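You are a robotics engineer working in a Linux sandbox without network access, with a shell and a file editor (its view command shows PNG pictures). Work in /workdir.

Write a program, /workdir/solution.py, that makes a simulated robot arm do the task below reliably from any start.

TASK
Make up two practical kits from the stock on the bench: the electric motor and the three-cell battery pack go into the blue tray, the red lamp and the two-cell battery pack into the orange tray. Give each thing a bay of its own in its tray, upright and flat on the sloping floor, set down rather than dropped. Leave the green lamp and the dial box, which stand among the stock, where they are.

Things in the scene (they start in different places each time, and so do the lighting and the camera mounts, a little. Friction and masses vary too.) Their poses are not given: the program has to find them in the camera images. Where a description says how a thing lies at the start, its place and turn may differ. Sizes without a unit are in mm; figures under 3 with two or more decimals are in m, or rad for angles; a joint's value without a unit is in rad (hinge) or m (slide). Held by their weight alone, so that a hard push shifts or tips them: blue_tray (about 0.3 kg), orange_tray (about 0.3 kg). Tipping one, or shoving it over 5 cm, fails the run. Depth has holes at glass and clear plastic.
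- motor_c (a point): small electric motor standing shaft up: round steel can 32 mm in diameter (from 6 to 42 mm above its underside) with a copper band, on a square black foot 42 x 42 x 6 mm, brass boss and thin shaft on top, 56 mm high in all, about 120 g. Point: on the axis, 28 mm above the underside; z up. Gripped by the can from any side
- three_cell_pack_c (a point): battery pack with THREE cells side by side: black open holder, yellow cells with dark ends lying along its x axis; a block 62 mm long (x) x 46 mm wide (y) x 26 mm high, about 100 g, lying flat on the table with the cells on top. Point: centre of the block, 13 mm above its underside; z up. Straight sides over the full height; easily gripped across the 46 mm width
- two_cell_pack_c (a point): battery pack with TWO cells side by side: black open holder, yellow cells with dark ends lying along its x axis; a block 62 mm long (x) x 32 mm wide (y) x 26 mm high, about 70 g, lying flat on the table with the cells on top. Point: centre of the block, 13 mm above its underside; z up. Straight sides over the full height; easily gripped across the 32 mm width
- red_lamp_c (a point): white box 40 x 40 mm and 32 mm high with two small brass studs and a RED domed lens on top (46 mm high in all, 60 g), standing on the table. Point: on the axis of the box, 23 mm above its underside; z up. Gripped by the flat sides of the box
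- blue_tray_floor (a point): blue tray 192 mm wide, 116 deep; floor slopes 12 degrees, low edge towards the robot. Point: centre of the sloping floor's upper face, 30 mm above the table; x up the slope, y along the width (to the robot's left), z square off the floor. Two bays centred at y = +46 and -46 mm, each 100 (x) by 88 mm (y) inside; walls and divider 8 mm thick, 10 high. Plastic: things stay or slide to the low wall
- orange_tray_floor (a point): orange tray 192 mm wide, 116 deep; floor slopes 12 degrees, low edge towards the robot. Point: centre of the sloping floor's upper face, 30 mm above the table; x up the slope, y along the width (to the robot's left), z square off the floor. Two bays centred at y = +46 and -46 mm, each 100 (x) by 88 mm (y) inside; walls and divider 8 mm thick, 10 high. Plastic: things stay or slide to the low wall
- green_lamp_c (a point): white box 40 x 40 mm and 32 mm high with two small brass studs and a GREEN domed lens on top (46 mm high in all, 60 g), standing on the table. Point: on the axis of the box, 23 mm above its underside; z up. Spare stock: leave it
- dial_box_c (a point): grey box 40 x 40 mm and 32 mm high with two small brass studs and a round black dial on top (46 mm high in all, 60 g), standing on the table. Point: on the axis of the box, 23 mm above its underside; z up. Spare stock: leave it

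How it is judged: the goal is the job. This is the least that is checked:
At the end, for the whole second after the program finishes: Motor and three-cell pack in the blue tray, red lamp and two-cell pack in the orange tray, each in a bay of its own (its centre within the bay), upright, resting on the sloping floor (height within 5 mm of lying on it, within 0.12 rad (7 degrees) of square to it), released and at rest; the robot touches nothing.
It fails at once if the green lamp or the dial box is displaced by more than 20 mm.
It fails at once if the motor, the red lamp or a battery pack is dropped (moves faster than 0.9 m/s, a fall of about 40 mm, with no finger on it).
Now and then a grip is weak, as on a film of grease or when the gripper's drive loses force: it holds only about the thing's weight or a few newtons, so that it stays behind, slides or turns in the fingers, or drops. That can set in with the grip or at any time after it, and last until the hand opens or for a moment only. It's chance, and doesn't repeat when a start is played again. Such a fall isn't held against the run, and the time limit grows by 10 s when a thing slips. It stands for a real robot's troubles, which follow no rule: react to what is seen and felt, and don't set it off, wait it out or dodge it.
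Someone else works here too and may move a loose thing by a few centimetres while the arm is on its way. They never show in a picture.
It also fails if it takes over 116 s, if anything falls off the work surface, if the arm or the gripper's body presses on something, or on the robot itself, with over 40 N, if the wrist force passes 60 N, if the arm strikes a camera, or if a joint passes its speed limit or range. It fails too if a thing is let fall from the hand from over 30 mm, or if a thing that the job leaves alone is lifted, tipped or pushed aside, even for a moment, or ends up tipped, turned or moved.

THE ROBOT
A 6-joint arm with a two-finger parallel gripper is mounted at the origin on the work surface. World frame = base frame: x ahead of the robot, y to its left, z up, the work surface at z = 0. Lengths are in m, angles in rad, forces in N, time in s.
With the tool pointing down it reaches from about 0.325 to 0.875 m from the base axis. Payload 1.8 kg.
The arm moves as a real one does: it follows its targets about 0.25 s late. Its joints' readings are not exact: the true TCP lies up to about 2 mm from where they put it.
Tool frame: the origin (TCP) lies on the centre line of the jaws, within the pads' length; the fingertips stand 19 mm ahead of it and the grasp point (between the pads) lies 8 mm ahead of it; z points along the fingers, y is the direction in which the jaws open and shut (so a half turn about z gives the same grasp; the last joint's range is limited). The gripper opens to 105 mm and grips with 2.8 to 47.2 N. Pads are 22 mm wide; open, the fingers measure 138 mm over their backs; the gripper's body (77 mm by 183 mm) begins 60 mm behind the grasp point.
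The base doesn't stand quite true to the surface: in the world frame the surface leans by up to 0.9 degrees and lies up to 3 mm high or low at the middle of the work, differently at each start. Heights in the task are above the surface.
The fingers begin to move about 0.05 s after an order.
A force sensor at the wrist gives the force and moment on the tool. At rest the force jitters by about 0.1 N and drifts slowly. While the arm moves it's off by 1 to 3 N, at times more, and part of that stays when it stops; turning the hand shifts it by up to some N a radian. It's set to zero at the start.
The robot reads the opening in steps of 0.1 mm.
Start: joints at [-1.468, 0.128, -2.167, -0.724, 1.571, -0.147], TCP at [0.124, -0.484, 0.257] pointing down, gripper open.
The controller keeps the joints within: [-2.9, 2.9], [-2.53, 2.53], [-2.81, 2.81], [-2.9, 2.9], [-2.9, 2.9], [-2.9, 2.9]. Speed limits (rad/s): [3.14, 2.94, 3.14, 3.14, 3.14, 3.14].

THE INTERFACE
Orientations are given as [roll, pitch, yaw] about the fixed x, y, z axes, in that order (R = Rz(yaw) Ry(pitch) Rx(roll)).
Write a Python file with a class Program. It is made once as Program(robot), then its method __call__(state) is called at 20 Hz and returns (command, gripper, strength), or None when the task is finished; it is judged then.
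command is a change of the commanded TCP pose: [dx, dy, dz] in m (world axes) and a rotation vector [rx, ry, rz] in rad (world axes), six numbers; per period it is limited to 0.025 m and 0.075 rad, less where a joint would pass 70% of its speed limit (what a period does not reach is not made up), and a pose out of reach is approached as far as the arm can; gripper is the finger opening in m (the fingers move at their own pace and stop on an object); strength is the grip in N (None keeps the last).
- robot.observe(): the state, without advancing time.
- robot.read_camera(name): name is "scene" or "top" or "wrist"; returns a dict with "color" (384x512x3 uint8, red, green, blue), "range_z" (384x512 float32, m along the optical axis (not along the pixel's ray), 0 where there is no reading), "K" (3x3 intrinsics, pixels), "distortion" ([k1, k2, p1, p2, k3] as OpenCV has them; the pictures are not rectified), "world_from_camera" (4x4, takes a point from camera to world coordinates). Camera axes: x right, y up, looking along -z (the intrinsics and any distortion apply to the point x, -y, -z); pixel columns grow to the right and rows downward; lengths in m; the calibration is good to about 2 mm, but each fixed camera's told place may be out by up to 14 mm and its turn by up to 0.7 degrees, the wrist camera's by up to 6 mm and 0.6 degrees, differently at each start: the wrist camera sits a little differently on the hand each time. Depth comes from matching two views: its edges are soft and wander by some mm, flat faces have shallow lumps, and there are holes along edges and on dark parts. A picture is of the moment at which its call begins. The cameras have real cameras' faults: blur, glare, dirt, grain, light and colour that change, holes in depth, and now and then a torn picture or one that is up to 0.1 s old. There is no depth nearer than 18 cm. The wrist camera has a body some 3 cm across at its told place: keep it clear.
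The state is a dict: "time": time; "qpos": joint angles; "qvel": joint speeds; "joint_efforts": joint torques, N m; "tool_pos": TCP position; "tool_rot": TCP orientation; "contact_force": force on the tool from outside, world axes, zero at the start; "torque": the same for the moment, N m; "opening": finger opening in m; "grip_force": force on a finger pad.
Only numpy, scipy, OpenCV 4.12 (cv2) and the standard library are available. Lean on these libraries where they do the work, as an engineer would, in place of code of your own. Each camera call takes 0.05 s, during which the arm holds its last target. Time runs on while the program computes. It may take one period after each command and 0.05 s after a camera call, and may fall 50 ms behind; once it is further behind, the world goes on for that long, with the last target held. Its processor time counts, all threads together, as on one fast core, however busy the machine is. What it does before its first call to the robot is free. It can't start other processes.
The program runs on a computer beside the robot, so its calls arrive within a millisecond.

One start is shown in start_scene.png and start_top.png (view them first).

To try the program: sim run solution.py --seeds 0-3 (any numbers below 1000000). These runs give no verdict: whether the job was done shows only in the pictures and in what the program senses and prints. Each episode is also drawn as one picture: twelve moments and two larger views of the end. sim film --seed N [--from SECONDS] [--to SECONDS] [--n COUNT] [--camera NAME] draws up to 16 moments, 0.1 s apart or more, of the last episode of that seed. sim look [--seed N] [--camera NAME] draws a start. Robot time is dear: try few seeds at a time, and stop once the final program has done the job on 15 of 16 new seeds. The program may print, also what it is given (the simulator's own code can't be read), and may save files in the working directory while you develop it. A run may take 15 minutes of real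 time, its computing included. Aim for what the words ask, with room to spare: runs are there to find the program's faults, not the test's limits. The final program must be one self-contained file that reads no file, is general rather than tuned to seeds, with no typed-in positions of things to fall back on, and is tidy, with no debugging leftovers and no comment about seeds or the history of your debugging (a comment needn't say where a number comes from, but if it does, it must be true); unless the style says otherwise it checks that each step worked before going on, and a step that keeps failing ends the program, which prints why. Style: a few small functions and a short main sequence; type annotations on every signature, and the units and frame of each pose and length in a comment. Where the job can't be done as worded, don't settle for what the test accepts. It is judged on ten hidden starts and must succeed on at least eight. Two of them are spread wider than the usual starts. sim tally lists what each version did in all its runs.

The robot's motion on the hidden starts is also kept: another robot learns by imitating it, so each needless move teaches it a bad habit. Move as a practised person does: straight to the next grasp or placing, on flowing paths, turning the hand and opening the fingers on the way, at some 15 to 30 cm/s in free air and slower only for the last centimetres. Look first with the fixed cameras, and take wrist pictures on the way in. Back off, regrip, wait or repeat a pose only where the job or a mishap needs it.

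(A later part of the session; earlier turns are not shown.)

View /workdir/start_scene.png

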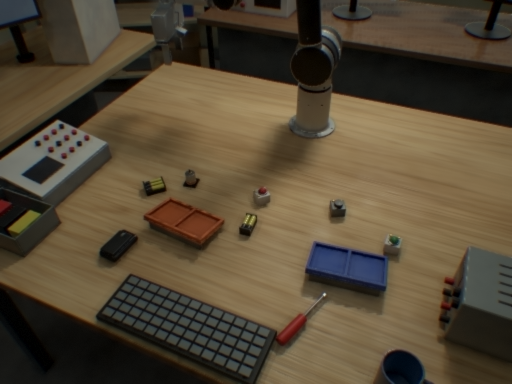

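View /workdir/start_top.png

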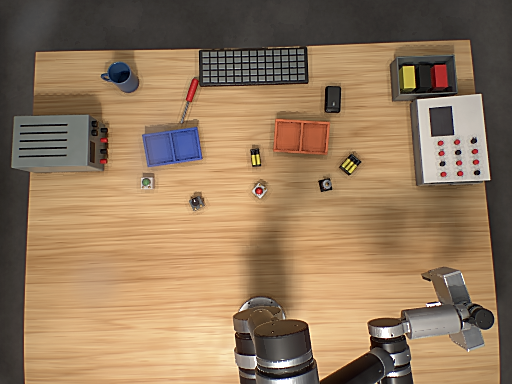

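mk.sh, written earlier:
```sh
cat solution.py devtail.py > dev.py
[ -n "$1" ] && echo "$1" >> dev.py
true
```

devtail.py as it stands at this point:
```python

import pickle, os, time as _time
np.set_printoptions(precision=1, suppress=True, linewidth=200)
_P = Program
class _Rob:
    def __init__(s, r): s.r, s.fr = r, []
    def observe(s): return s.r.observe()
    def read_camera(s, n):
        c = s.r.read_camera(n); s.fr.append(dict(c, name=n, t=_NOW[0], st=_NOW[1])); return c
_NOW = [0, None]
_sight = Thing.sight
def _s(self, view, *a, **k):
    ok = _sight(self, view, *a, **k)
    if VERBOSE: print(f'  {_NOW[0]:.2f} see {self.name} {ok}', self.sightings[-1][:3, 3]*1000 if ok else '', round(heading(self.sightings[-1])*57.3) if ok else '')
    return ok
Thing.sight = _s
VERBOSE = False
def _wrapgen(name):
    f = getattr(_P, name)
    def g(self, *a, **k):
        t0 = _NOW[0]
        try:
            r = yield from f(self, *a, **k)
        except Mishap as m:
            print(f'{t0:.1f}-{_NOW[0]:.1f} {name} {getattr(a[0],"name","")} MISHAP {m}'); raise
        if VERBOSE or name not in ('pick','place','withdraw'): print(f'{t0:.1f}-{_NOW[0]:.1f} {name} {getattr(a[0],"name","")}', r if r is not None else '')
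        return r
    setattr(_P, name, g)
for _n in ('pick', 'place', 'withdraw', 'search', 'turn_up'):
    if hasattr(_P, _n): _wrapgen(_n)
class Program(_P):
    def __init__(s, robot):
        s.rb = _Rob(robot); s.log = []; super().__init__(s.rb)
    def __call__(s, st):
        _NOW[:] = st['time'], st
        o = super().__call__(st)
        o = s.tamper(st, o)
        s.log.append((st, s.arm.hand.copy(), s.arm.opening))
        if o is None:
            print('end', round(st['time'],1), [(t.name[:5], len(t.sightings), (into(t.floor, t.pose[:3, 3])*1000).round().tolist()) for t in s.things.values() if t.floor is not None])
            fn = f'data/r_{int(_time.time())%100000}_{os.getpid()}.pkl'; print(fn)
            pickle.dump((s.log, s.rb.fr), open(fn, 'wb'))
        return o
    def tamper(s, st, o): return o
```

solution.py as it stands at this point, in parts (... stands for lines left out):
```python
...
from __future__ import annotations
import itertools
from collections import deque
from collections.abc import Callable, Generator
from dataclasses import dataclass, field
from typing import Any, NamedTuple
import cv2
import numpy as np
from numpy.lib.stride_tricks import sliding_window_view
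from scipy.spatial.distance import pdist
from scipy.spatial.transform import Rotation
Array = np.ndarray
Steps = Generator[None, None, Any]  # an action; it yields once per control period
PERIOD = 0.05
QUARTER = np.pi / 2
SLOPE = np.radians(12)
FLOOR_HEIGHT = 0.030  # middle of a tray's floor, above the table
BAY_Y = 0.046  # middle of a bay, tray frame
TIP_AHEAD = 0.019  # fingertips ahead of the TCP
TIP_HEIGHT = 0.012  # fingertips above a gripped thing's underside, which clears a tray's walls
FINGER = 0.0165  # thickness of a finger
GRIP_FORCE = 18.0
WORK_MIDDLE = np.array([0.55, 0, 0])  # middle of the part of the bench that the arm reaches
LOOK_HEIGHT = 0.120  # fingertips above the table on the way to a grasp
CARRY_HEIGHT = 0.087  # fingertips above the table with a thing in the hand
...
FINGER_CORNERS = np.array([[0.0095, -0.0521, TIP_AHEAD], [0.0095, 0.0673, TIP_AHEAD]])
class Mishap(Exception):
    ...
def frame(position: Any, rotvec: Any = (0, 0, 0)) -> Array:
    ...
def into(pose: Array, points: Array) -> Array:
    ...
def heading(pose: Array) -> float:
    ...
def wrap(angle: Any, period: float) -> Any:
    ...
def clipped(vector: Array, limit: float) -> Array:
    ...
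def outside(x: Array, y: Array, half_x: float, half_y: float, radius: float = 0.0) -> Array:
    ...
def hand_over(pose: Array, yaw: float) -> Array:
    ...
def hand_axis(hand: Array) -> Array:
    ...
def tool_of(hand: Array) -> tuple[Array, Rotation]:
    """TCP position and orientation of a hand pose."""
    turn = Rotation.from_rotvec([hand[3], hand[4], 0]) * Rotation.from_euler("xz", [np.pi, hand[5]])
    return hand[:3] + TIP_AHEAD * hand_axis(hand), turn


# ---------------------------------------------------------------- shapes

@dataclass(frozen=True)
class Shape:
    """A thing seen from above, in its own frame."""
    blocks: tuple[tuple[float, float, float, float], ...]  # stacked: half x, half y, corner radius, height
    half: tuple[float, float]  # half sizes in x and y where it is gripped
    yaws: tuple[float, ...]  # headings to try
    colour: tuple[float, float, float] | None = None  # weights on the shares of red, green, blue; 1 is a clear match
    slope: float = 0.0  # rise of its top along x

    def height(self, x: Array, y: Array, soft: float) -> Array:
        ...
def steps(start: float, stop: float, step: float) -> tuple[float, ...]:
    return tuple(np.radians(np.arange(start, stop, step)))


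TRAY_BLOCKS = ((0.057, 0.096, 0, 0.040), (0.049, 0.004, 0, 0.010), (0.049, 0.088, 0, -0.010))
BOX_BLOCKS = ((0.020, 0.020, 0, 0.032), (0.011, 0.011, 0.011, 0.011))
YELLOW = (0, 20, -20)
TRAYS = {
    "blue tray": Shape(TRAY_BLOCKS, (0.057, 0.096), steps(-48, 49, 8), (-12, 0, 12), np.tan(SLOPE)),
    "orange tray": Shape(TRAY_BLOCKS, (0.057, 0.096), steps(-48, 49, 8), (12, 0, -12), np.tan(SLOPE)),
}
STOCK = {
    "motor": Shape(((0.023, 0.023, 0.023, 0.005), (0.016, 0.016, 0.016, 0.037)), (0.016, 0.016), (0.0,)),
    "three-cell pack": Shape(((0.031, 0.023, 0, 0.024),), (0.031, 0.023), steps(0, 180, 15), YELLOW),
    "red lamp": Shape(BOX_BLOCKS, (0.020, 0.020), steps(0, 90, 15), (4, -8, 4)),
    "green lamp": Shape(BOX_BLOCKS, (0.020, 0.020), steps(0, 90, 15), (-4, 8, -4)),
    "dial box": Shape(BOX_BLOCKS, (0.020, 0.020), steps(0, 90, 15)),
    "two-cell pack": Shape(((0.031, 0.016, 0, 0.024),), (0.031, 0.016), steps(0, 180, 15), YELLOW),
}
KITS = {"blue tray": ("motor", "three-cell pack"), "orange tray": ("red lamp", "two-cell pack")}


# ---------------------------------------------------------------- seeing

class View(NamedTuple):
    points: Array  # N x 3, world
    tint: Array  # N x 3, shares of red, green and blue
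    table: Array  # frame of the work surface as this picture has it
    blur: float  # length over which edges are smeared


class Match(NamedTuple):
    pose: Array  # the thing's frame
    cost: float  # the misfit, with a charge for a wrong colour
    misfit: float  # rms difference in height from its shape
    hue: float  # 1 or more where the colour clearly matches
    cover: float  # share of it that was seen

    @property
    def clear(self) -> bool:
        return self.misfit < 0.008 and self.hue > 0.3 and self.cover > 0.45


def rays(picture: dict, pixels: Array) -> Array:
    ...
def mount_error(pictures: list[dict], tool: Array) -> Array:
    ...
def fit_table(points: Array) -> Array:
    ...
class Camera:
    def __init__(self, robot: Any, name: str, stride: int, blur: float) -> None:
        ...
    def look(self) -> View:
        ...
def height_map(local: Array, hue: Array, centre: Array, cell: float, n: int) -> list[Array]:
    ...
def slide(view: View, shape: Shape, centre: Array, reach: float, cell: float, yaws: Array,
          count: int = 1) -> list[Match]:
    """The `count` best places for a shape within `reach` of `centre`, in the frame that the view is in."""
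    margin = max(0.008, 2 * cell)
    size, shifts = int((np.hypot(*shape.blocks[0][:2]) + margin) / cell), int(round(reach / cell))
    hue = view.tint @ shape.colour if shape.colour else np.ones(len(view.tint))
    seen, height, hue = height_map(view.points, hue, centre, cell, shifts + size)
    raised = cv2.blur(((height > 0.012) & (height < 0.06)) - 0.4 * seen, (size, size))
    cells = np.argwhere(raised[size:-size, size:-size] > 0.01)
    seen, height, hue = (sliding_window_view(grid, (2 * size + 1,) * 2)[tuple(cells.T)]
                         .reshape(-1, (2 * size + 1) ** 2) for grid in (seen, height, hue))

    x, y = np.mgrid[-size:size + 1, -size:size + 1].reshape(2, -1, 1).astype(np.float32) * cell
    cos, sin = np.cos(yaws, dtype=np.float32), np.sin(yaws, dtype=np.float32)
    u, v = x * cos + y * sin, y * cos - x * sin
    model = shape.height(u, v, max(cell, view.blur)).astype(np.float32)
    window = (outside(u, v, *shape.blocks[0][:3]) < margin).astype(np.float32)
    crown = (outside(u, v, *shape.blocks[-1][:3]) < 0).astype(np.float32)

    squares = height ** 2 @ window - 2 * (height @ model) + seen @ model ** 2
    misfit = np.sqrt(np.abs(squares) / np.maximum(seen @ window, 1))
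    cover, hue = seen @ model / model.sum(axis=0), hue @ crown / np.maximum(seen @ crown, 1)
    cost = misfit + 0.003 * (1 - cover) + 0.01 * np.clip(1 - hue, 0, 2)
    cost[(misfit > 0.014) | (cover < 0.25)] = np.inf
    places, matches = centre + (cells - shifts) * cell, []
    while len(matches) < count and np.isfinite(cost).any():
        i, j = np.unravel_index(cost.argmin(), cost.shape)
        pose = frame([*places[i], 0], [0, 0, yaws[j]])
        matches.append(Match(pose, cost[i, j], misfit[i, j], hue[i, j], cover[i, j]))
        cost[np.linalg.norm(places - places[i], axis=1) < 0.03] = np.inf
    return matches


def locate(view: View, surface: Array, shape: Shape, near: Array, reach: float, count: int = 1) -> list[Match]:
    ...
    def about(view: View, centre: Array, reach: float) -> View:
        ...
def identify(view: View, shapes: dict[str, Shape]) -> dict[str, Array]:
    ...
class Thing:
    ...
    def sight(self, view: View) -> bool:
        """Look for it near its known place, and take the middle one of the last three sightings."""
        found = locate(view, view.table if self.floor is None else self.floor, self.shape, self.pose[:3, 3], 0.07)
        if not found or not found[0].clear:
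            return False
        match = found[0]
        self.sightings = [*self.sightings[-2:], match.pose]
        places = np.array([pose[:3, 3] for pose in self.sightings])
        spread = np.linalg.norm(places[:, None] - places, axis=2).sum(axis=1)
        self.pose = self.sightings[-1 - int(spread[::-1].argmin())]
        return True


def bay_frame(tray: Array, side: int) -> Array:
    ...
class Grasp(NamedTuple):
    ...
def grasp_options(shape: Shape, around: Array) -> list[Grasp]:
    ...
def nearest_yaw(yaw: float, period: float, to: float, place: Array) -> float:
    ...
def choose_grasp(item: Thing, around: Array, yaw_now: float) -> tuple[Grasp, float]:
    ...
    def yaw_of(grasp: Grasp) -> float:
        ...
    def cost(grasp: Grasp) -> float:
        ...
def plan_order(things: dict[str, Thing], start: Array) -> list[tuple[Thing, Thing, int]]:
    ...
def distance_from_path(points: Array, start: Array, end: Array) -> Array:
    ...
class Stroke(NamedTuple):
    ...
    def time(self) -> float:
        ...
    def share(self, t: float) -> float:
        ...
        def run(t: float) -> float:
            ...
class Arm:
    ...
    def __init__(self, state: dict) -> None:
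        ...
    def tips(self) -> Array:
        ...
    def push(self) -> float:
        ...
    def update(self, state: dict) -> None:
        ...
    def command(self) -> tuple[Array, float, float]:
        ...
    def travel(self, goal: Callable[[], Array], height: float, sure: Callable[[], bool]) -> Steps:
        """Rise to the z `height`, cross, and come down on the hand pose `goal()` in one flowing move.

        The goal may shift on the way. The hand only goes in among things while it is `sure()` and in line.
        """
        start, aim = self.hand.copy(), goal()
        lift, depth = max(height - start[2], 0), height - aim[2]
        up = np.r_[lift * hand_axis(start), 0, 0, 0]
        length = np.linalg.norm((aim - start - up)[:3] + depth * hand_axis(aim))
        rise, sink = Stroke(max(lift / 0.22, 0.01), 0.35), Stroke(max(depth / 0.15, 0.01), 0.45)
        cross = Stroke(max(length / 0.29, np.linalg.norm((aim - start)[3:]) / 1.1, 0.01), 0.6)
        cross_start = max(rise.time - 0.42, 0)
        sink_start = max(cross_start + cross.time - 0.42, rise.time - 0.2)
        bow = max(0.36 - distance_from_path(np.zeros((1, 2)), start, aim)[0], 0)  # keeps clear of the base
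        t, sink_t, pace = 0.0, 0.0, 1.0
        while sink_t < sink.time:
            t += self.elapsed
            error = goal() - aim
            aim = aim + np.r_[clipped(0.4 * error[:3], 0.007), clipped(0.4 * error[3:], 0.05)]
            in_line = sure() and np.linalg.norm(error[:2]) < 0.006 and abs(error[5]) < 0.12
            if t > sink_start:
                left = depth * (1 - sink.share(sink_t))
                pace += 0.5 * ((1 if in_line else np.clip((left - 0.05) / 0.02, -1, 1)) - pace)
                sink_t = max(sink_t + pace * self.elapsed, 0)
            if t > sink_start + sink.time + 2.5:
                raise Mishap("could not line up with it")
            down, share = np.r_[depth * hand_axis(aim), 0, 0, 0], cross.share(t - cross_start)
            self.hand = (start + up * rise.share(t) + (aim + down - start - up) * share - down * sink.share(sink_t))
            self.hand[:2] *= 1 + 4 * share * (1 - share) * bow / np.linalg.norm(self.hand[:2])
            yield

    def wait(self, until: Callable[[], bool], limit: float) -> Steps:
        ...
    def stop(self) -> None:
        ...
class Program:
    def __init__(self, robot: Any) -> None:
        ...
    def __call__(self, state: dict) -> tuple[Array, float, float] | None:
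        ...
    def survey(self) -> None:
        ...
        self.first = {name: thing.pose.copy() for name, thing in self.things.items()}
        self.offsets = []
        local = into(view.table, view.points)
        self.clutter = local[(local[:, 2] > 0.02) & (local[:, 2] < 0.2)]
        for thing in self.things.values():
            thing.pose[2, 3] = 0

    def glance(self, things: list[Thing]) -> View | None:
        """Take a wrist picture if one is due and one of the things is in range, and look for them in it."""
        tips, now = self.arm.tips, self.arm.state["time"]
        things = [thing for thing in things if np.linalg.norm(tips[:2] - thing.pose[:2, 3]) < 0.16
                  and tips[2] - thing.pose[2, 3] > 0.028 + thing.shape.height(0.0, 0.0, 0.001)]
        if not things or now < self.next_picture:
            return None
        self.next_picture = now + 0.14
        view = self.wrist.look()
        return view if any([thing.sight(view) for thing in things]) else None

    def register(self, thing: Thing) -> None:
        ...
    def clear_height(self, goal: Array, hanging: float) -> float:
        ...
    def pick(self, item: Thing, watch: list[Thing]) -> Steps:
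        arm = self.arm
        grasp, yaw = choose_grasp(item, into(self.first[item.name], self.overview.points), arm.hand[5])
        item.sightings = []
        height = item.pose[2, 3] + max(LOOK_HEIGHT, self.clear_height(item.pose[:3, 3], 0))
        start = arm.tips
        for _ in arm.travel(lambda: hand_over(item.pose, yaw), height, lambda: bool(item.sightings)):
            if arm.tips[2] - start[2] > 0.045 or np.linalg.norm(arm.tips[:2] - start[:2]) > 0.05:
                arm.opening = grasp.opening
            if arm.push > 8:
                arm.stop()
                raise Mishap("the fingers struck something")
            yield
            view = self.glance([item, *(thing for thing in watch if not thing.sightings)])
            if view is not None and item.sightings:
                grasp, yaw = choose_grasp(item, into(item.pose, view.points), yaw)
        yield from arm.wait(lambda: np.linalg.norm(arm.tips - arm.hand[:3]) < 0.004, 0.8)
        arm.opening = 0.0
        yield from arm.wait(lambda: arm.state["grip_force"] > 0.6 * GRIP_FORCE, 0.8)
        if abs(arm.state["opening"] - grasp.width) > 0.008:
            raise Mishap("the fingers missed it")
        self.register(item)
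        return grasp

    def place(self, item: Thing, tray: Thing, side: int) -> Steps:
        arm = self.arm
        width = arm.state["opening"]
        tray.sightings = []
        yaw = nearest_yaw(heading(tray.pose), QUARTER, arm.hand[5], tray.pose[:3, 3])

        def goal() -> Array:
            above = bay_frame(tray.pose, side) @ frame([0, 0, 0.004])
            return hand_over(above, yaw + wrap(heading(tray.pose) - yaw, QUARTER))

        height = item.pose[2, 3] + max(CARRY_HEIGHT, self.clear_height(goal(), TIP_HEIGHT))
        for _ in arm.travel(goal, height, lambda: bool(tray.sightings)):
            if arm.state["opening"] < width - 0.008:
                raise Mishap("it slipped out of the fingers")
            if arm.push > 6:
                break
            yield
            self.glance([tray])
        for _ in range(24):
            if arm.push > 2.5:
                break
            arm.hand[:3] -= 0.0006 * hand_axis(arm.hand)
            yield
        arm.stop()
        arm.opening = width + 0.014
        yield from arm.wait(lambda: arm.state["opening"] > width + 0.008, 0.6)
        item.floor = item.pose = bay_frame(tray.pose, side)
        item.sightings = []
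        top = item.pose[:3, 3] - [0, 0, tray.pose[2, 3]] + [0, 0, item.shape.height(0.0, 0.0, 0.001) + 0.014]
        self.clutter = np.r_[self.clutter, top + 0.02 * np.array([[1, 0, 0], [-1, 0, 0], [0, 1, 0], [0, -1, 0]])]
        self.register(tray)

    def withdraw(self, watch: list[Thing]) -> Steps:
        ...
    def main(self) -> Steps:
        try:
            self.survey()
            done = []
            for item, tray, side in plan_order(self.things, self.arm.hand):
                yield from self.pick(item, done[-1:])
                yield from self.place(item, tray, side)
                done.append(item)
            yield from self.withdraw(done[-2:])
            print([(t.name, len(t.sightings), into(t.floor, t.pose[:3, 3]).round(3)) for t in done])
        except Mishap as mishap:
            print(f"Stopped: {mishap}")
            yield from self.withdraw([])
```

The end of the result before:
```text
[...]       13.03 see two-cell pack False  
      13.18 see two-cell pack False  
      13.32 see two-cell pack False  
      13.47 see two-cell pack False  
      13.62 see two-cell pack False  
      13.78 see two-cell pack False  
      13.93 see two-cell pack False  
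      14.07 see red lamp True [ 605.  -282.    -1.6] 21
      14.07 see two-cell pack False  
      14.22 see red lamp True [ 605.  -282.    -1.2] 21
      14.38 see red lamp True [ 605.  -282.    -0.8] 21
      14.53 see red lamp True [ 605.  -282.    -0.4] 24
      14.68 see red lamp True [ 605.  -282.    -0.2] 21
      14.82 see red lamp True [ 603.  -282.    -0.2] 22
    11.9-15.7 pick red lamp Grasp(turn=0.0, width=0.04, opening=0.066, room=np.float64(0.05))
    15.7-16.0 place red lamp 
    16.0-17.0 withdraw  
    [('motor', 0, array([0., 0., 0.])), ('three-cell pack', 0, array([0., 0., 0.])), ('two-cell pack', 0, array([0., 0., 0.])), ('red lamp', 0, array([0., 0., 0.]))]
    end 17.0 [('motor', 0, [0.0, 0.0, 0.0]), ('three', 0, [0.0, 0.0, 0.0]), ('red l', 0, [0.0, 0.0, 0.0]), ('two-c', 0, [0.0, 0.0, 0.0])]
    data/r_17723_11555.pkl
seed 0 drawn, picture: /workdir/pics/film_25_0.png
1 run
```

```bash
cd /workdir; cat > tr.py <<'E'
import pickle,sys,numpy as np
from scipy.spatial.transform import Rotation as R
np.set_printoptions(precision=1,suppress=True,linewidth=200)
log,fr=pickle.load(open(sys.argv[1],'rb')); a,b=map(float,sys.argv[2:4]); n=int(sys.argv[4]) if len(sys.argv)>4 else 1
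for st,h,o in [l for l in log if a<=l[0]['time']<=b][::n]:
    r=R.from_euler('xyz',st['tool_rot']); tip=st['tool_pos']+r.apply([0,0,.019])
    print(f"{st['time']:.2f}",h[:3]*1000,h[3:]*57.3,tip*1000,'F',st['contact_force'],'M',st['torque']*100,f"o {o*1000:.0f} {st['opening']*1000:.1f} g {st['grip_force']:.1f}")
E
python3 tr.py data/r_17723_11555.pkl 2.6 4.4;python3 tr.py data/r_17723_11555.pkl 7.9 8.9
```

```text
2.62 [ 454.7 -247.2   64.9] [  0.8  -0.5 -74.3] [ 448.  -254.6  114.4] F [0.3 0.  0.4] M [ 2.4 -0.9  0.4] o 58 58.0 g 0.0
2.67 [ 454.6 -247.    57.2] [  0.9  -0.5 -74.3] [ 450.7 -252.8  108.7] F [ 0.3  0.6 -0.2] M [ 2.6 -0.   0.1] o 58 58.0 g 0.0
2.77 [ 454.7 -246.7   42.2] [  0.9  -0.5 -74.3] [ 454.8 -251.3   96.8] F [ 0.7  0.6 -0.6] M [1.6 0.4 0.2] o 58 58.0 g 0.0
2.83 [ 454.7 -246.6   34.8] [  0.9  -0.5 -74.3] [ 456.1 -251.1   89.9] F [-0.2  0.6  0.2] M [0.1 0.6 0.7] o 58 58.0 g 0.0
2.92 [ 454.8 -246.4   22.9] [  0.9  -0.5 -74.3] [ 457.9 -251.1   76.1] F [ 1.  -0.1  0.3] M [0.8 0.4 0.1] o 58 58.0 g 0.0
2.98 [ 454.9 -246.3   18.6] [  0.9  -0.5 -74.3] [ 458.3 -250.9   68.5] F [ 0.3 -0.1  0.1] M [0.6 1.1 0.6] o 58 58.0 g 0.0
3.02 [ 454.9 -246.3   15.5] [  0.9  -0.5 -74.3] [ 458.2 -250.6   60.9] F [-0.3 -0.8  1.1] M [ 0.9  2.3 -0. ] o 58 58.0 g 0.0
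3.08 [ 454.9 -246.3   13.7] [  0.9  -0.5 -74.3] [ 458.2 -250.3   53.6] F [0.1 0.9 0.9] M [ 0.2  0.7 -0.4] o 58 58.0 g 0.0
3.12 [ 454.9 -246.2   12.8] [  0.9  -0.5 -74.3] [ 457.9 -249.8   46. ] F [ 0.   0.2 -0.1] M [-1.   1.  -0.3] o 58 58.0 g 0.0
3.17 [ 454.9 -246.2   12.5] [  0.9  -0.5 -74.3] [ 457.1 -249.    38.2] F [-0.3 -0.1 -0.9] M [0.6 1.4 0.1] o 58 58.0 g 0.0
3.23 [ 454.9 -246.2   12.5] [  0.9  -0.5 -74.3] [ 456.1 -248.1   31.4] F [-0.2 -0.8 -0.2] M [-0.3  1.8  0. ] o 58 58.0 g 0.0
3.27 [ 454.9 -246.2   12.5] [  0.9  -0.5 -74.3] [ 455.3 -247.4   26. ] F [ 0.1  0.1 -0. ] M [ 0.8  1.4 -0.5] o 58 58.0 g 0.0
3.33 [ 454.9 -246.2   12.5] [  0.9  -0.5 -74.3] [ 454.7 -246.8   22.1] F [ 0.4 -0.5 -0.5] M [ 0.2  1.1 -0.1] o 58 58.0 g 0.0
3.38 [ 454.9 -246.2   12.5] [  0.9  -0.5 -74.3] [ 454.3 -246.4   19.3] F [-0.5 -0.3 -0.5] M [0.2 1.6 0.1] o 58 58.0 g 0.0
3.42 [ 454.9 -246.2   12.5] [  0.9  -0.5 -74.3] [ 454.  -246.1   17.4] F [-0.4  0.1  0. ] M [ 0.8  1.3 -0.3] o 58 58.0 g 0.0
3.48 [ 454.9 -246.2   12.5] [  0.9  -0.5 -74.3] [ 453.9 -246.    16.3] F [-0.2  0.3 -0.1] M [ 0.2  1.5 -0.6] o 0 58.0 g 0.0
3.52 [ 454.9 -246.2   12.5] [  0.9  -0.5 -74.3] [ 453.8 -245.8   15.5] F [-0.   0.2 -0.2] M [0.5 1.8 0.1] o 0 58.0 g 0.0
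3.58 [ 454.9 -246.2   12.5] [  0.9  -0.5 -74.3] [ 454.  -246.    15.1] F [-0.3  0.1 -0. ] M [0.3 2.2 0.2] o 0 53.9 g 0.0
3.62 [ 454.9 -246.2   12.5] [  0.9  -0.5 -74.3] [ 454.5 -246.3   15. ] F [-0.3  0.  -0.3] M [-0.6  0.8 -0.2] o 0 46.2 g 0.0
3.67 [ 454.9 -246.2   12.5] [  0.9  -0.5 -74.3] [ 454.8 -246.5   14.8] F [-0.3  0.1 -0. ] M [-0.4  2.   0.5] o 0 37.3 g 0.0
3.73 [ 454.9 -246.2   12.7] [  0.9  -0.5 -74.3] [ 455.  -246.6   14.7] F [-1.1  0.8  3. ] M [ 8.8 24.4 -1.2] o 0 31.6 g 18.0
3.77 [ 454.9 -246.3   14.1] [  0.9  -0.5 -74.3] [ 455.2 -246.8   14.6] F [-1.6  1.   4.8] M [14.2 37.6 -2. ] o 0 31.6 g 18.0
3.83 [ 455.4 -246.9   14.6] [  0.9  -0.5 -74.3] [ 455.4 -246.9   14.6] F [-1.8  1.2  6.2] M [17.4 43.6 -0.7] o 46 31.6 g 18.0
3.88 [ 455.4 -246.9   14.6] [  0.9  -0.5 -74.3] [ 455.5 -247.    14.6] F [-1.8  1.2  6.5] M [17.8 46.5 -0.7] o 46 31.6 g 18.0
3.92 [ 455.4 -246.9   14.6] [  0.9  -0.5 -74.3] [ 455.5 -247.    14.6] F [-0.   0.1  0.2] M [-0.3 -1.5 -0.3] o 46 35.8 g 0.0
3.98 [ 455.4 -246.9   14.8] [  0.9  -0.5 -74.3] [ 455.4 -247.    14.6] F [-0.2  0.   0. ] M [-0.   1.8 -0.2] o 46 41.9 g 0.0
4.03 [ 455.4 -246.9   16.2] [  0.9  -0.5 -74.3] [ 455.4 -246.9   14.6] F [-0.4  0.3 -0.1] M [0.2 2.3 0.3] o 46 44.3 g 0.0
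4.08 [ 455.3 -247.    19.4] [  0.9  -0.5 -74.3] [ 455.5 -247.    14.6] F [-0.3  0.3 -0. ] M [0.9 1.6 0.5] o 46 45.1 g 0.0
4.12 [ 455.3 -247.1   24.9] [  0.9  -0.5 -74.3] [ 455.6 -247.1   14.6] F [-0.1 -0.2  0.3] M [-0.2  0.9 -0.1] o 46 45.4 g 0.0
4.17 [ 455.2 -247.2   32.7] [  0.9  -0.5 -74.3] [ 455.5 -247.    14.3] F [-0.1 -0.2  0.2] M [-0.6  0.2 -0.4] o 46 45.5 g 0.0
4.22 [ 455.1 -247.3   42.3] [  0.9  -0.5 -74.3] [ 455.  -246.6   13.8] F [-0.1 -0.1 -0.3] M [1.1 2.3 0.2] o 46 45.6 g 0.0
4.28 [ 455.  -247.5   53.1] [  0.9  -0.5 -74.3] [ 454.6 -246.3   14.4] F [ 0.   0.1 -0.4] M [1.4 1.5 0.4] o 46 45.6 g 0.0
4.33 [ 454.9 -247.7   64.1] [  0.9  -0.5 -74.3] [ 454.7 -246.4   17.1] F [-0.6  0.3 -0.9] M [0.2 2.9 1. ] o 46 45.6 g 0.0
4.38 [ 454.8 -247.8   75.1] [  0.9  -0.5 -74.3] [ 455.4 -246.9   22.2] F [-0.9  1.  -0.8] M [-0.2  2.6  0.4] o 46 45.6 g 0.0
7.92 [410.  393.7  17.7] [  1.1   0.2 -14. ] [411.  392.4  39.3] F [-4.9 -0.4  0.8] M [-5.3 14.3  3.5] o 72 72.0 g 0.0
7.97 [410.  393.7  17.7] [  1.1   0.2 -14. ] [410.3 392.   33.3] F [-5.2 -1.7 -0.3] M [-5.7 14.7  2.7] o 72 72.0 g 0.0
8.03 [410.  393.7  17.7] [  1.1   0.2 -14. ] [409.8 391.7  28.4] F [-4.7 -1.5 -0.8] M [-5.  14.8  3.3] o 72 72.0 g 0.0
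8.07 [410.  393.7  17.7] [  1.1   0.2 -14. ] [409.2 391.6  24.4] F [-4.7 -0.9 -0.4] M [-4.2 15.3  4. ] o 72 72.0 g 0.0
8.12 [410.  393.7  17.7] [  1.1   0.2 -14. ] [408.9 391.5  21.6] F [-5.  -1.6 -0. ] M [-4.5 15.6  3.2] o 72 72.0 g 0.0
8.18 [410.  393.7  17.7] [  1.1   0.2 -14. ] [408.7 391.6  20. ] F [-5.2 -1.6 -0.2] M [-7.4 17.3  3.5] o 0 72.0 g 0.0
8.22 [410.  393.7  17.7] [  1.1   0.2 -14. ] [409.2 392.1  19.6] F [-4.8 -1.5  0.3] M [-4.7 15.5  2.4] o 0 72.0 g 0.0
8.28 [410.  393.7  17.7] [  1.1   0.2 -14. ] [409.8 392.6  19.6] F [-4.5 -1.6  0.1] M [-4.7 15.1  3.1] o 0 67.8 g 0.0
8.32 [410.  393.7  17.7] [  1.1   0.2 -14. ] [410.2 393.   19.8] F [-4.7 -2.1  0.4] M [-4.8 15.7  3.8] o 0 60.2 g 0.0
8.38 [410.  393.7  17.7] [  1.1   0.2 -14. ] [410.4 393.2  19.8] F [-4.7 -1.8  0.1] M [-5.7 15.3  3.8] o 0 51.4 g 0.0
8.43 [410.  393.7  17.9] [  1.1   0.2 -14. ] [410.4 393.3  19.8] F [-5.3 -2.3  2.1] M [-19.1  29.    3.3] o 0 45.8 g 18.0
8.47 [410.  393.7  19.2] [  1.1   0.2 -14. ] [410.5 393.4  19.8] F [-5.9 -2.7  3.9] M [-33.1  40.2   2.1] o 0 45.8 g 18.0
8.53 [410.1 393.6  22.4] [  1.1   0.2 -14. ] [410.6 393.5  19.8] F [-6.3 -2.8  5.2] M [-41.2  48.3   2.6] o 0 45.8 g 18.0
8.57 [410.7 393.5  19.8] [  1.1   0.2 -14. ] [410.7 393.5  19.8] F [-6.5 -3.2  6.4] M [-47.7  55.9   2.5] o 60 45.8 g 18.0
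8.62 [410.7 393.5  19.8] [  1.1   0.2 -14. ] [410.7 393.5  19.8] F [-6.3 -3.2  6.2] M [-45.8  53.1   2.3] o 60 45.8 g 18.0
8.68 [410.7 393.5  19.8] [  1.1   0.2 -14. ] [410.6 393.5  19.7] F [-4.7 -1.8 -0.1] M [-5.2 16.2  3.2] o 60 50.0 g 0.0
8.72 [410.7 393.5  20. ] [  1.1   0.2 -14. ] [410.6 393.5  19.7] F [-4.8 -1.7 -0.2] M [-6.4 17.1  3.7] o 60 56.2 g 0.0
8.78 [410.7 393.5  21.3] [  1.1   0.2 -14. ] [410.6 393.5  19.7] F [-4.4 -1.8 -0.1] M [-6.1 15.8  2.9] o 60 58.6 g 0.0
8.82 [410.7 393.4  24.6] [  1.1   0.2 -14. ] [410.6 393.5  19.7] F [-4.7 -1.6 -0. ] M [-5.5 15.6  3.3] o 60 59.4 g 0.0
8.88 [410.7 393.3  30.1] [  1.1   0.2 -14. ] [410.6 393.5  19.7] F [-4.6 -1.7  0.1] M [-5.1 14.6  3.2] o 60 59.6 g 0.0
```

```bash
cd /workdir; python3 - <<'E'
s=open('solution.py').read()
s=s.replace("""np.linalg.norm(self.hand[:2])
            yield
""","""np.linalg.norm(self.hand[:2])
            yield sink_t > 0.3
""")
s=s.replace("for _ in arm.travel(lambda: hand_over(item","for sinking in arm.travel(lambda: hand_over(item").replace("if arm.push > 8","if sinking and arm.push > 8")
s=s.replace("for _ in arm.travel(goal, height","for sinking in arm.travel(goal, height").replace("if arm.push > 6","if sinking and arm.push > 6")
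s=s.replace("            print([(t.name, len(t.sightings), into(t.floor, t.pose[:3, 3]).round(3)) for t in done])\n","")
open('solution.py','w').write(s)
E
sh mk.sh "VERBOSE=True"; sim run dev.py --seeds 0
```

```text
seed 0: ran (11.28 s, 0.23 s of it while the program computed)
  peaks (forces smoothed over 0.04 s; joint_speed as a share of its limit): {'wrist_N': 6.61, 'joint_speed': 0.22}
  printed:
      1.78 see motor False  
      1.93 see motor False  
      2.08 see motor True [ 455.  -246.1    1.6] -14
      2.23 see motor True [ 455.  -246.1    1.1] -14
      2.38 see motor True [ 455.  -246.1    0.7] -14
      2.53 see motor True [ 455.  -246.1    0.6] -14
      2.68 see motor True [ 455.  -246.     0.4] -14
    0.0-3.6 pick motor Grasp(turn=np.float64(2.0943951023931953), width=0.032, opening=0.057999999999999996, room=np.float64(0.05))
      5.78 see blue tray False  
      5.93 see blue tray False  
      6.08 see blue tray False  
      6.23 see blue tray False  
      6.38 see blue tray False  
      6.53 see blue tray False  
      6.68 see blue tray False  
      6.83 see blue tray False  
      6.98 see blue tray False  
      7.13 see blue tray False  
      7.28 see blue tray False  
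      7.43 see blue tray False  
      7.58 see blue tray False  
      7.73 see blue tray False  
      7.88 see blue tray False  
      8.03 see blue tray False  
      8.18 see blue tray False  
      8.33 see blue tray False  
      8.48 see blue tray False  
      8.63 see blue tray False  
      8.78 see blue tray False  
      8.93 see blue tray False  
    3.6-8.9 place motor MISHAP could not line up with it
    Stopped: could not line up with it
    8.9-10.0 withdraw  
    end 10.0 []
    data/r_17779_14376.pkl
seed 0 drawn, picture: /workdir/pics/film_26_0.png
1 run
```

```bash
cd /workdir; cat > fr.py <<'E'
import pickle,sys,numpy as np,cv2
log,fr=pickle.load(open(sys.argv[1],'rb')); a,b=map(float,sys.argv[2:4]); n=int(sys.argv[4]) if len(sys.argv)>4 else 4
fr=[c for c in fr if a<=c['t']<=b]; fr=[fr[i] for i in np.unique(np.linspace(0,len(fr)-1,n).round().astype(int))]
ims=[]
for c in fr:
    z=c['range_z'];zz=cv2.applyColorMap(np.clip((z-.17)/0.15*255,0,255).astype('u1'),cv2.COLORMAP_JET); zz[z==0]=0
    im=c['color'][...,::-1].copy(); cv2.putText(im,f"{c['t']:.2f}",(5,20),0,.6,(255,0,0),2); ims.append(np.vstack([im,zz]))
while len(ims)%4: ims.append(ims[0]*0)
cv2.imwrite('a.png',np.vstack([np.hstack(ims[i:i+4]) for i in range(0,len(ims),4)]))
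E
python3 fr.py data/r_17779_14376.pkl 5.7 6.7; python3 tr.py data/r_17779_14376.pkl 3.6 7 3
```

View /workdir/a.png

```text
3.63 [ 454.9 -246.3   14.1] [  0.9  -0.5 -74.3] [ 455.3 -246.8   14.7] F [-1.9  1.1  4.5] M [14.2 37.8 -2. ] o 0 31.6 g 18.0
3.78 [ 454.7 -246.5   30.6] [  0.9  -0.5 -74.3] [ 455.5 -247.    14.7] F [-1.9  1.2  6.2] M [17.5 44.  -1.4] o 0 31.6 g 18.0
3.93 [ 454.9 -245.5   61.7] [  0.9  -0.5 -74.4] [ 455.  -246.6   15.7] F [-0.8  0.7 -2.7] M [2.8 3.7 0.6] o 0 31.6 g 18.0
4.08 [ 458.3 -234.5   83.5] [  0.9  -0.8 -74.6] [ 456.8 -247.9   34.2] F [ 0.2 -0.9 -1.4] M [0.1 1.7 0.1] o 0 31.6 g 18.0
4.23 [ 466.4 -208.3   87.5] [  0.9  -1.4 -75.3] [ 460.2 -247.2   63.6] F [-0.3 -1.2 -0.2] M [-4.6  4.5  0.2] o 0 31.6 g 18.0
4.38 [ 478.3 -170.1   87.4] [  1.   -2.3 -76.2] [ 465.2 -234.2   83.5] F [-1.3  0.1 -0.4] M [-5.6  3.1  0. ] o 0 31.6 g 18.0
4.53 [ 491.3 -128.6   87.4] [  1.   -3.3 -77.3] [ 471.3 -205.7   86.6] F [ 0.2  0.8 -2.1] M [-1.3  6.8  0.1] o 0 31.6 g 18.0
4.68 [504.3 -87.1  87.3] [  1.   -4.3 -78.3] [ 482.6 -169.2   87.9] F [-0.5 -2.2 -0.5] M [-2.1  4.1 -0.2] o 0 31.6 g 18.0
4.83 [517.2 -45.5  87.2] [  1.1  -5.3 -79.3] [ 496.7 -129.5   91.7] F [ 0.3 -0.3 -1.3] M [-0.6  4.8 -0.2] o 0 31.6 g 18.0
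4.98 [530.2  -4.   87.2] [  1.1  -6.2 -80.3] [509.2 -88.   91.8] F [ 1.7 -0.3  0.1] M [-1.1  3.7  0.6] o 0 31.6 g 18.0
5.13 [543.1  37.5  87.1] [  1.2  -7.2 -81.3] [517.6 -45.   88.7] F [-1.7 -0.4 -2.9] M [ 0.9 11.4  0.1] o 0 31.6 g 18.0
5.28 [556.1  79.   87. ] [  1.2  -8.2 -82.4] [530.6  -2.9  88.7] F [ 1.2 -0.7 -1.2] M [0.1 7.9 0.3] o 0 31.6 g 18.0
5.43 [569.  120.6  87. ] [  1.3  -9.2 -83.4] [543.5  38.3  88.6] F [ 0.3 -0.  -0.9] M [-1.6  8.7 -0.8] o 0 31.6 g 18.0
5.58 [582.  162.   86.9] [  1.3 -10.1 -84.4] [556.9  79.6  89.1] F [-0.1 -0.1  0.1] M [-1.4 11.1 -0.7] o 0 31.6 g 18.0
5.73 [593.6 199.2  86.8] [  1.3 -11.  -85.3] [571.4 121.2  91.1] F [ 1.9 -0.8  0.8] M [-1.5 11.4 -0.6] o 0 31.6 g 18.0
5.93 [602.7 228.4  86.8] [  1.4 -11.7 -86. ] [587.  173.5  90.7] F [2.2 0.9 0.6] M [ 4.9 11.2  1.5] o 0 31.6 g 18.0
6.18 [604.5 234.3  86.8] [  1.4 -11.8 -86.2] [599.4 216.3  90.2] F [0.6 0.1 0.3] M [ 1.5 13.2  0.5] o 0 31.6 g 18.0
6.38 [604.5 234.3  86.8] [  1.4 -11.8 -86.2] [603.3 230.3  88.3] F [ 0.9 -0.1 -0.6] M [ 0.9 13.9  0.7] o 0 31.6 g 18.0
6.63 [604.5 234.3  86.8] [  1.4 -11.8 -86.2] [604.6 233.1  88.1] F [ 0.8 -0.1 -0.5] M [-1.7 14.5  0.2] o 0 31.6 g 18.0
6.83 [604.5 234.3  86.8] [  1.4 -11.8 -86.2] [604.7 233.6  87.8] F [ 0.7 -0.1 -0.5] M [-0.8 15.2  0.2] o 0 31.6 g 18.0
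```

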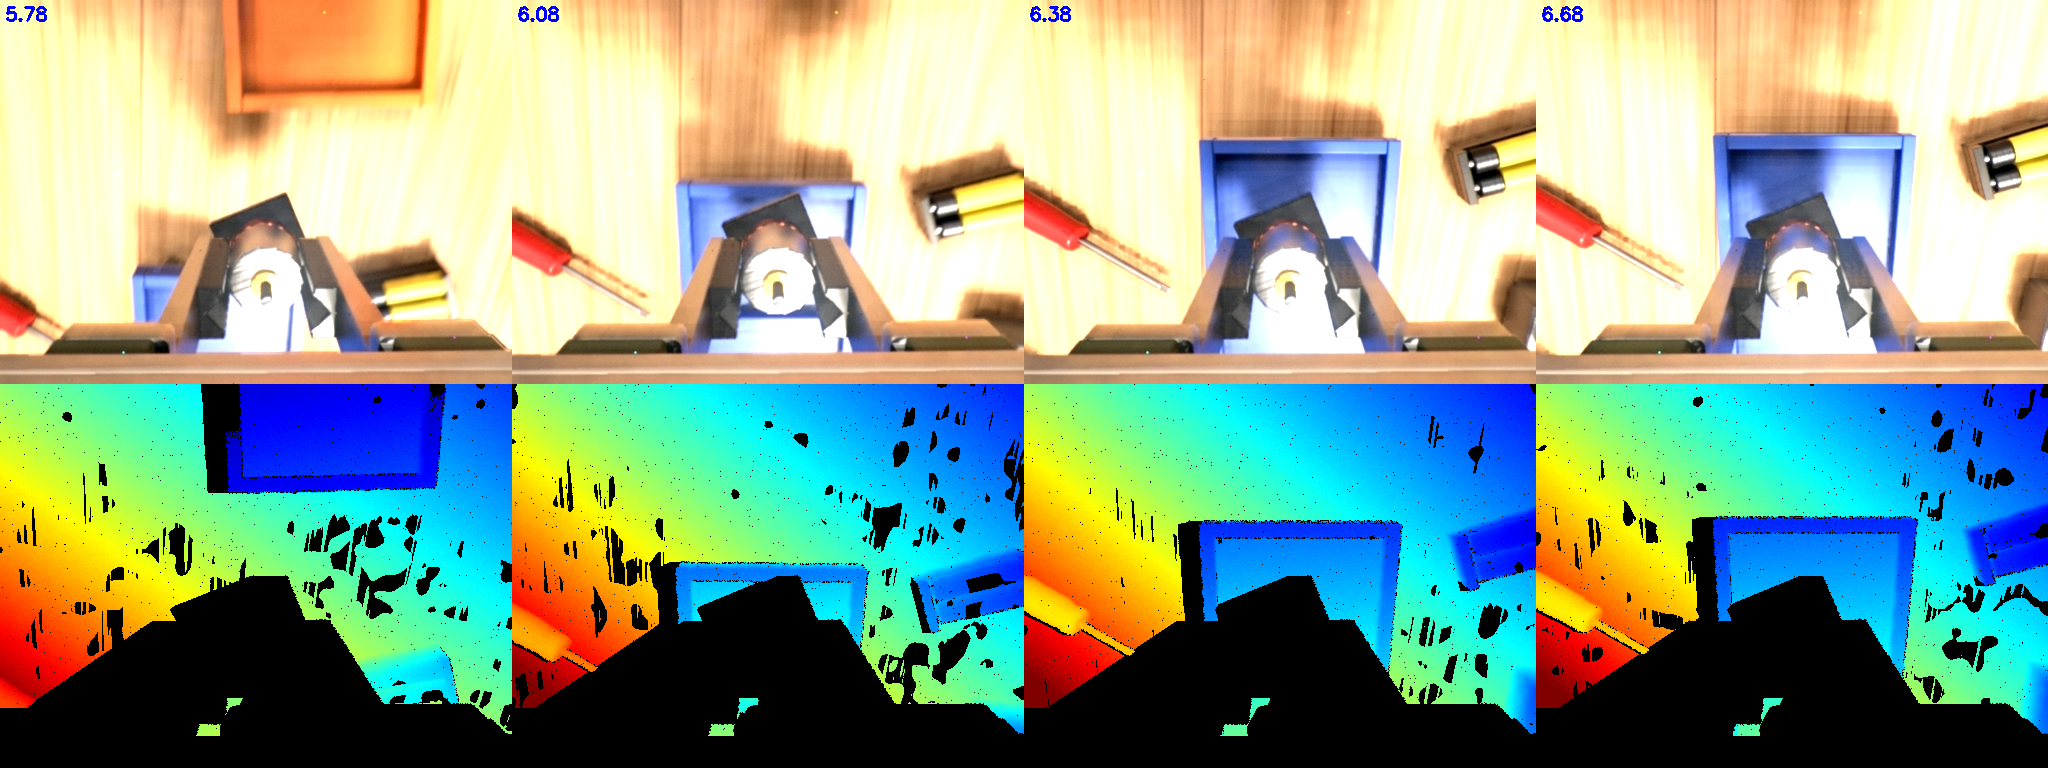

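```bash
cd /workdir; python3 - <<'E'
s=open('solution.py').read()
s=s.replace("    slope: float = 0.0  # rise of its top along x\n","    slope: float = 0.0  # rise of its top along x\n    cover: float = 0.45  # share of it that must be seen to place it\n")
s=s.replace("np.tan(SLOPE)),","np.tan(SLOPE), 0.2),")
s=s.replace("(cover < 0.25)]","(cover < 0.6 * shape.cover)]")
s=s.replace('''
    @property
    def clear(self) -> bool:
        return self.misfit < 0.008 and self.hue > 0.3 and self.cover > 0.45
''','')
s=s.replace("not found or not found[0].clear:","not found or found[0].misfit > 0.008 or found[0].hue < 0.3 or found[0].cover < self.shape.cover:")
s=s.replace("return view if any([thing.sight(view) for thing in things]) else None","return view if any([thing.sight(self.without_others(view, thing)) for thing in things]) else None")
s=s.replace("    def glance(",'''    def without_others(self, view: View, thing: Thing) -> View:
        """The view less the points on the rest of the stock."""
        keep = np.ones(len(view.points), bool)
        for other in self.things.values():
            if other is not thing and other.name in STOCK and np.linalg.norm((other.pose - thing.pose)[:2, 3]) < 0.2:
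                x, y, z = into(other.pose, view.points).T
                keep &= (z < 0.012) | (outside(x, y, *other.shape.blocks[0][:3]) > 0.008)
        return view._replace(points=view.points[keep], tint=view.tint[keep])

    def glance(''')
s=s.replace('''        yaw = nearest_yaw(heading(tray.pose), QUARTER, arm.hand[5], tray.pose[:3, 3])
''','''        # Of the hand's turns that are square to the tray, these two put the wrist camera over it.
        turn = min((0, -side * QUARTER), key=lambda turn: abs(heading(tray.pose) + turn - arm.hand[5]))
''').replace("yaw + wrap(heading(tray.pose) - yaw, QUARTER))","heading(tray.pose) + turn)")
s=s.replace("item.floor = item.pose = bay_frame(tray.pose, side)","item.floor = bay_frame(tray.pose, side)\n        item.pose = item.floor @ frame([0, 0, 0], [0, 0, turn - self.grasp.turn])")
s=s.replace("        return grasp\n","        self.grasp = grasp\n        return grasp\n")
open('solution.py','w').write(s)
E
sh mk.sh "VERBOSE=True"; sim run dev.py --seeds 0
```

```text
seed 0: stopped at 24.96 s: the program stopped with an error, or used up its computing time (24.96 s, 0.21 s of it while the program computed)
  peaks (forces smoothed over 0.04 s; joint_speed as a share of its limit): {'wrist_N': 7.38, 'joint_speed': 0.27}
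  printed:
    Traceback (most recent call last):
      File "/workdir/dev.py", line 656, in __call__
        pickle.dump((s.log, s.rb.fr), open(fn, 'wb'))
        ~~~~~~~~~~~^^^^^^^^^^^^^^^^^^^^^^^^^^^^^^^^^^
    OSError: [Errno 27] File too large
      1.76 see motor False  
      1.91 see motor False  
      2.06 see motor True [ 455.  -246.1    1.7] -14
      2.21 see motor True [ 455.  -246.1    1.2] -14
      2.36 see motor True [ 455.  -246.1    0.8] -14
      2.51 see motor True [ 455.  -246.1    0.5] -14
      2.66 see motor True [ 453.  -246.     0.3] -14
    0.0-3.6 pick motor Grasp(turn=np.float64(2.0943951023931953), width=0.032, opening=0.057999999999999996, room=np.float64(0.05))
      5.76 see blue tray False  
      5.91 see blue tray False  
      6.06 see blue tray True [602.3 274.7   4.9] 4
      6.21 see blue tray True [605.1 274.7   4.7] 5
      6.36 see blue tray True [605.1 274.7   4.6] 4
      6.51 see blue tray True [605.1 274.7   4.6] 4
      6.66 see blue tray True [605.1 274.7   4.6] 5
      6.81 see blue tray True [605.1 274.7   4.6] 5
    3.6-7.7 place motor 
      8.36 see motor True [611.  228.4  34.1] -10
      8.86 see three-cell pack False  
      9.01 see three-cell pack True [408.4 393.4   6.5] 167
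      9.16 see three-cell pack True [410.4 395.4   6.3] 165
      9.31 see three-cell pack True [410.4 395.4   6.1] 165
      9.46 see three-cell pack True [410.4 395.4   5.9] 166
      9.61 see three-cell pack True [410.4 393.4   5.7] 166
      9.76 see three-cell pack True [409.4 393.4   5.6] 166
    7.7-10.6 pick three-cell pack Grasp(turn=0.0, width=0.046, opening=0.072, room=np.float64(0.039004900245933755))
      11.66 see blue tray True [600.9 279.    3.1] 4
      11.81 see blue tray True [600.9 279.    3.3] 4
      11.96 see blue tray True [602.3 276.1   3.4] 4
      12.11 see blue tray True [602.3 276.1   3.5] 4
      12.26 see blue tray True [602.3 277.6   3.5] 4
    10.6-13.1 place three-cell pack 
      13.71 see three-cell pack True [599.4 321.5  34.3] 4
      13.91 see two-cell pack False  
      14.06 see two-cell pack False  
      14.21 see two-cell pack False  
      14.36 see two-cell pack False  
      14.51 see two-cell pack True [484.2 183.3   3.8] 23
      14.66 see two-cell pack True [484.2 183.3   4. ] 23
      14.81 see two-cell pack True [484.2 183.3   4. ] 23
      14.96 see two-cell pack True [484.2 183.3   3.9] 23
    13.1-15.8 pick two-cell pack Grasp(turn=0.0, width=0.032, opening=0.057999999999999996, room=np.float64(0.03758002203949681))
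      16.81 see orange tray True [563.7 -33.3   0.1] 6
      16.96 see orange tray True [563.7 -29.    0.6] 6
      17.11 see orange tray True [566.5 -31.9   0.9] 7
      17.26 see orange tray True [566.5 -31.9   1. ] 7
      17.41 see orange tray True [566.5 -31.9   1.2] 7
    15.8-18.2 place two-cell pack 
      18.81 see two-cell pack True [563.1  11.5  32.3] 7
      19.51 see red lamp True [ 604.8 -282.6   -1.8] 21
      19.66 see red lamp True [ 604.8 -282.6   -1.3] 21
      19.81 see red lamp True [ 604.8 -282.6   -0.9] 21
      19.96 see red lamp True [ 604.8 -280.6   -0.5] 21
      20.11 see red lamp True [ 604.8 -282.6   -0.3] 21
      20.26 see red lamp True [ 604.8 -282.6   -0.2] 21
      20.41 see red lamp True [ 604.8 -282.6   -0.2] 21
    18.2-21.2 pick red lamp Grasp(turn=0.0, width=0.04, opening=0.066, room=np.float64(0.05))
      22.41 see orange tray True [563.7 -34.8   3.6] 10
      22.56 see orange tray True [566.5 -34.7   3. ] 9
      22.71 see orange tray True [566.5 -34.7   2.7] 8
      22.86 see orange tray True [566.5 -34.7   2.5] 8
      23.01 see orange tray True [566.5 -34.7   2.3] 7
    21.2-23.9 place red lamp 
      24.46 see two-cell pack True [565.1  11.7  32.7] 7
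      24.61 see two-cell pack True [565.1  11.7  32.7] 7
      24.61 see red lamp True [573.  -80.8  31.6] 6
      24.76 see two-cell pack True [565.1  11.7  32.7] 8
      24.76 see red lamp True [573.  -80.8  31.6] 10
      24.91 see two-cell pack True [565.1  11.7  32.7] 9
      24.91 see red lamp True [573.  -80.8  31.6] 6
    23.9-24.9 withdraw  
    end 24.9 [('motor', 1, [2.0, 0.0, 0.0]), ('three', 1, [0.0, 0.0, 0.0]), ('red l', 3, [0.0, 0.0, 0.0]), ('two-c', 3, [4.0, -2.0, -0.0])]
    data/r_17907_16478.pkl
seed 0 drawn, picture: /workdir/pics/film_27_0.png
1 run
```

View /workdir/pics/film_27_0.png

```bash
cd /workdir; ls -la data/r_*; df -h . | tail -1; python3 - <<'E'
s=open('devtail.py').read()
s=s.replace("s.fr.append(dict(c, name=n, t=_NOW[0], st=_NOW[1]))","s.fr.append(dict(c, color=cv2.imencode('.jpg',c['color'],[1,92])[1], range_z=cv2.imencode('.png',(c['range_z']*1e4).astype('u2'))[1], name=n, t=_NOW[0], st=_NOW[1]))")
s=s.replace("class _Rob:\n    def __init__(s, r): s.r, s.fr = r, []","class _Rob:\n    def __init__(s, r): s.r, s.fr = r, []")
# encode only at the end so that logging does not cost control time
s=s.replace("s.fr.append(dict(c, color=cv2.imencode('.jpg',c['color'],[1,92])[1], range_z=cv2.imencode('.png',(c['range_z']*1e4).astype('u2'))[1], name=n, t=_NOW[0], st=_NOW[1]))","s.fr.append(dict(c, name=n, t=_NOW[0], st=_NOW[1]))")
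s=s.replace("pickle.dump((s.log, s.rb.fr), open(fn, 'wb'))","pickle.dump((s.log, [dict(c, color=cv2.imencode('.jpg',c['color'],[1,92])[1], range_z=cv2.imencode('.png',(c['range_z']*1e4).astype('u2'))[1]) for c in s.rb.fr[-260:]]), open(fn, 'wb'))")
open('devtail.py','w').write(s)
open('ld.py','w').write('''import pickle,cv2,numpy as np
def load(f):
    log,fr=pickle.load(open(f,'rb'))
    for c in fr:
        c['color']=cv2.imdecode(c['color'],1); c['range_z']=cv2.imdecode(c['range_z'],-1).astype('f4')/1e4
    return log,fr
''')
s=open('fr.py').read().replace("pickle.load(open(sys.argv[1],'rb'))","__import__('ld').load(sys.argv[1])"); open('fr.py','w').write(s)
E
rm data/r_*
```

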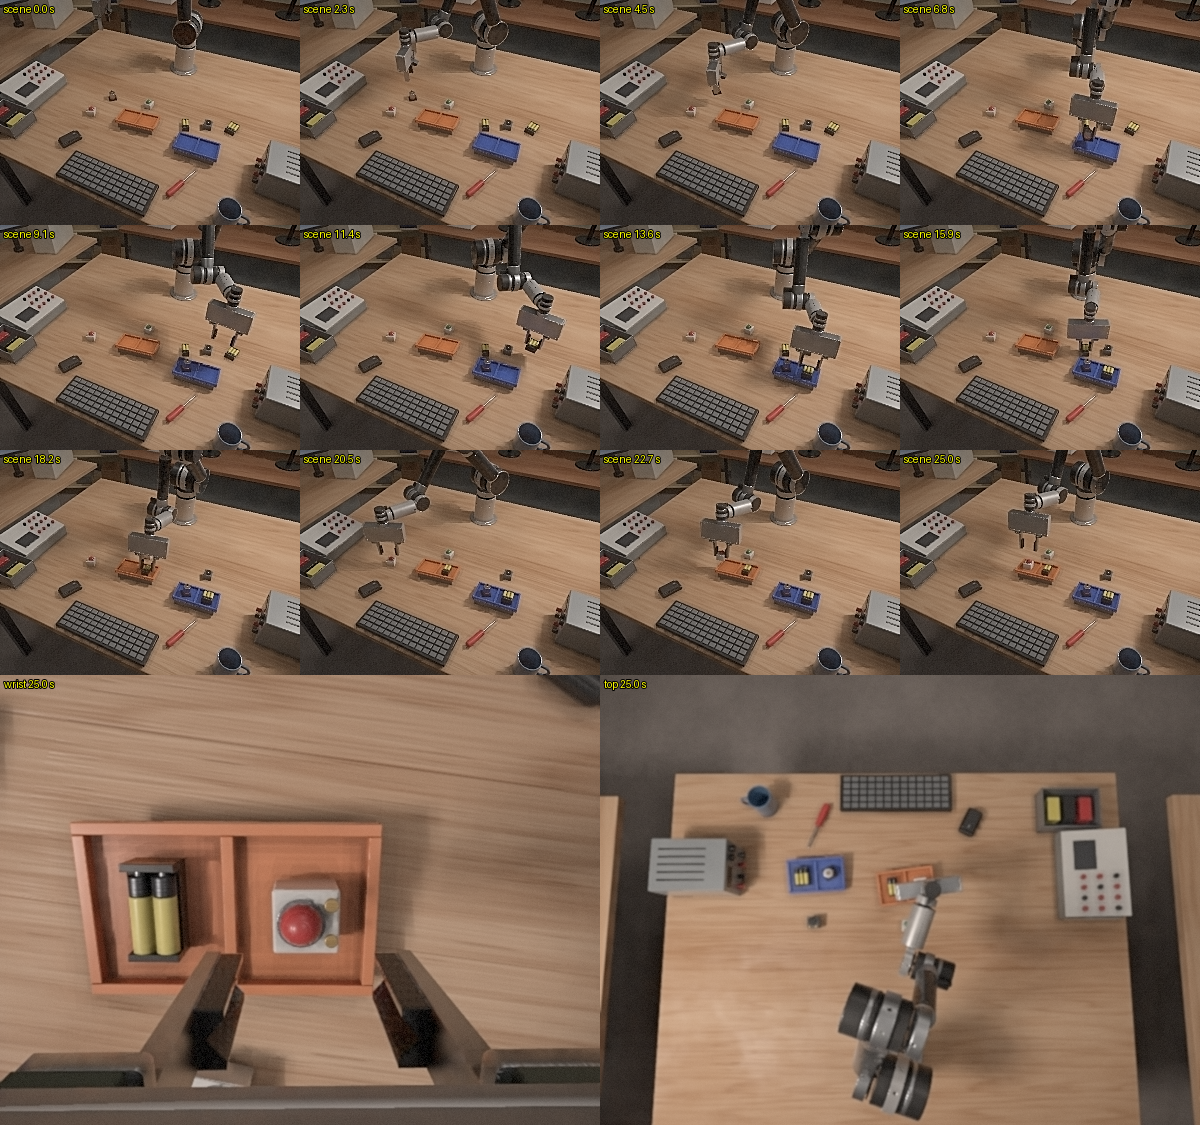

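```text
-rw-r--r-- 1 agent agent 55243903 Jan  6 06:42 data/r_17723_11555.pkl
-rw-r--r-- 1 agent agent 44153170 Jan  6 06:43 data/r_17779_14376.pkl
-rw-r--r-- 1 agent agent 67108864 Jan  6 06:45 data/r_17907_16478.pkl
/dev/vda        252G  2.5G   79G   4% /
```

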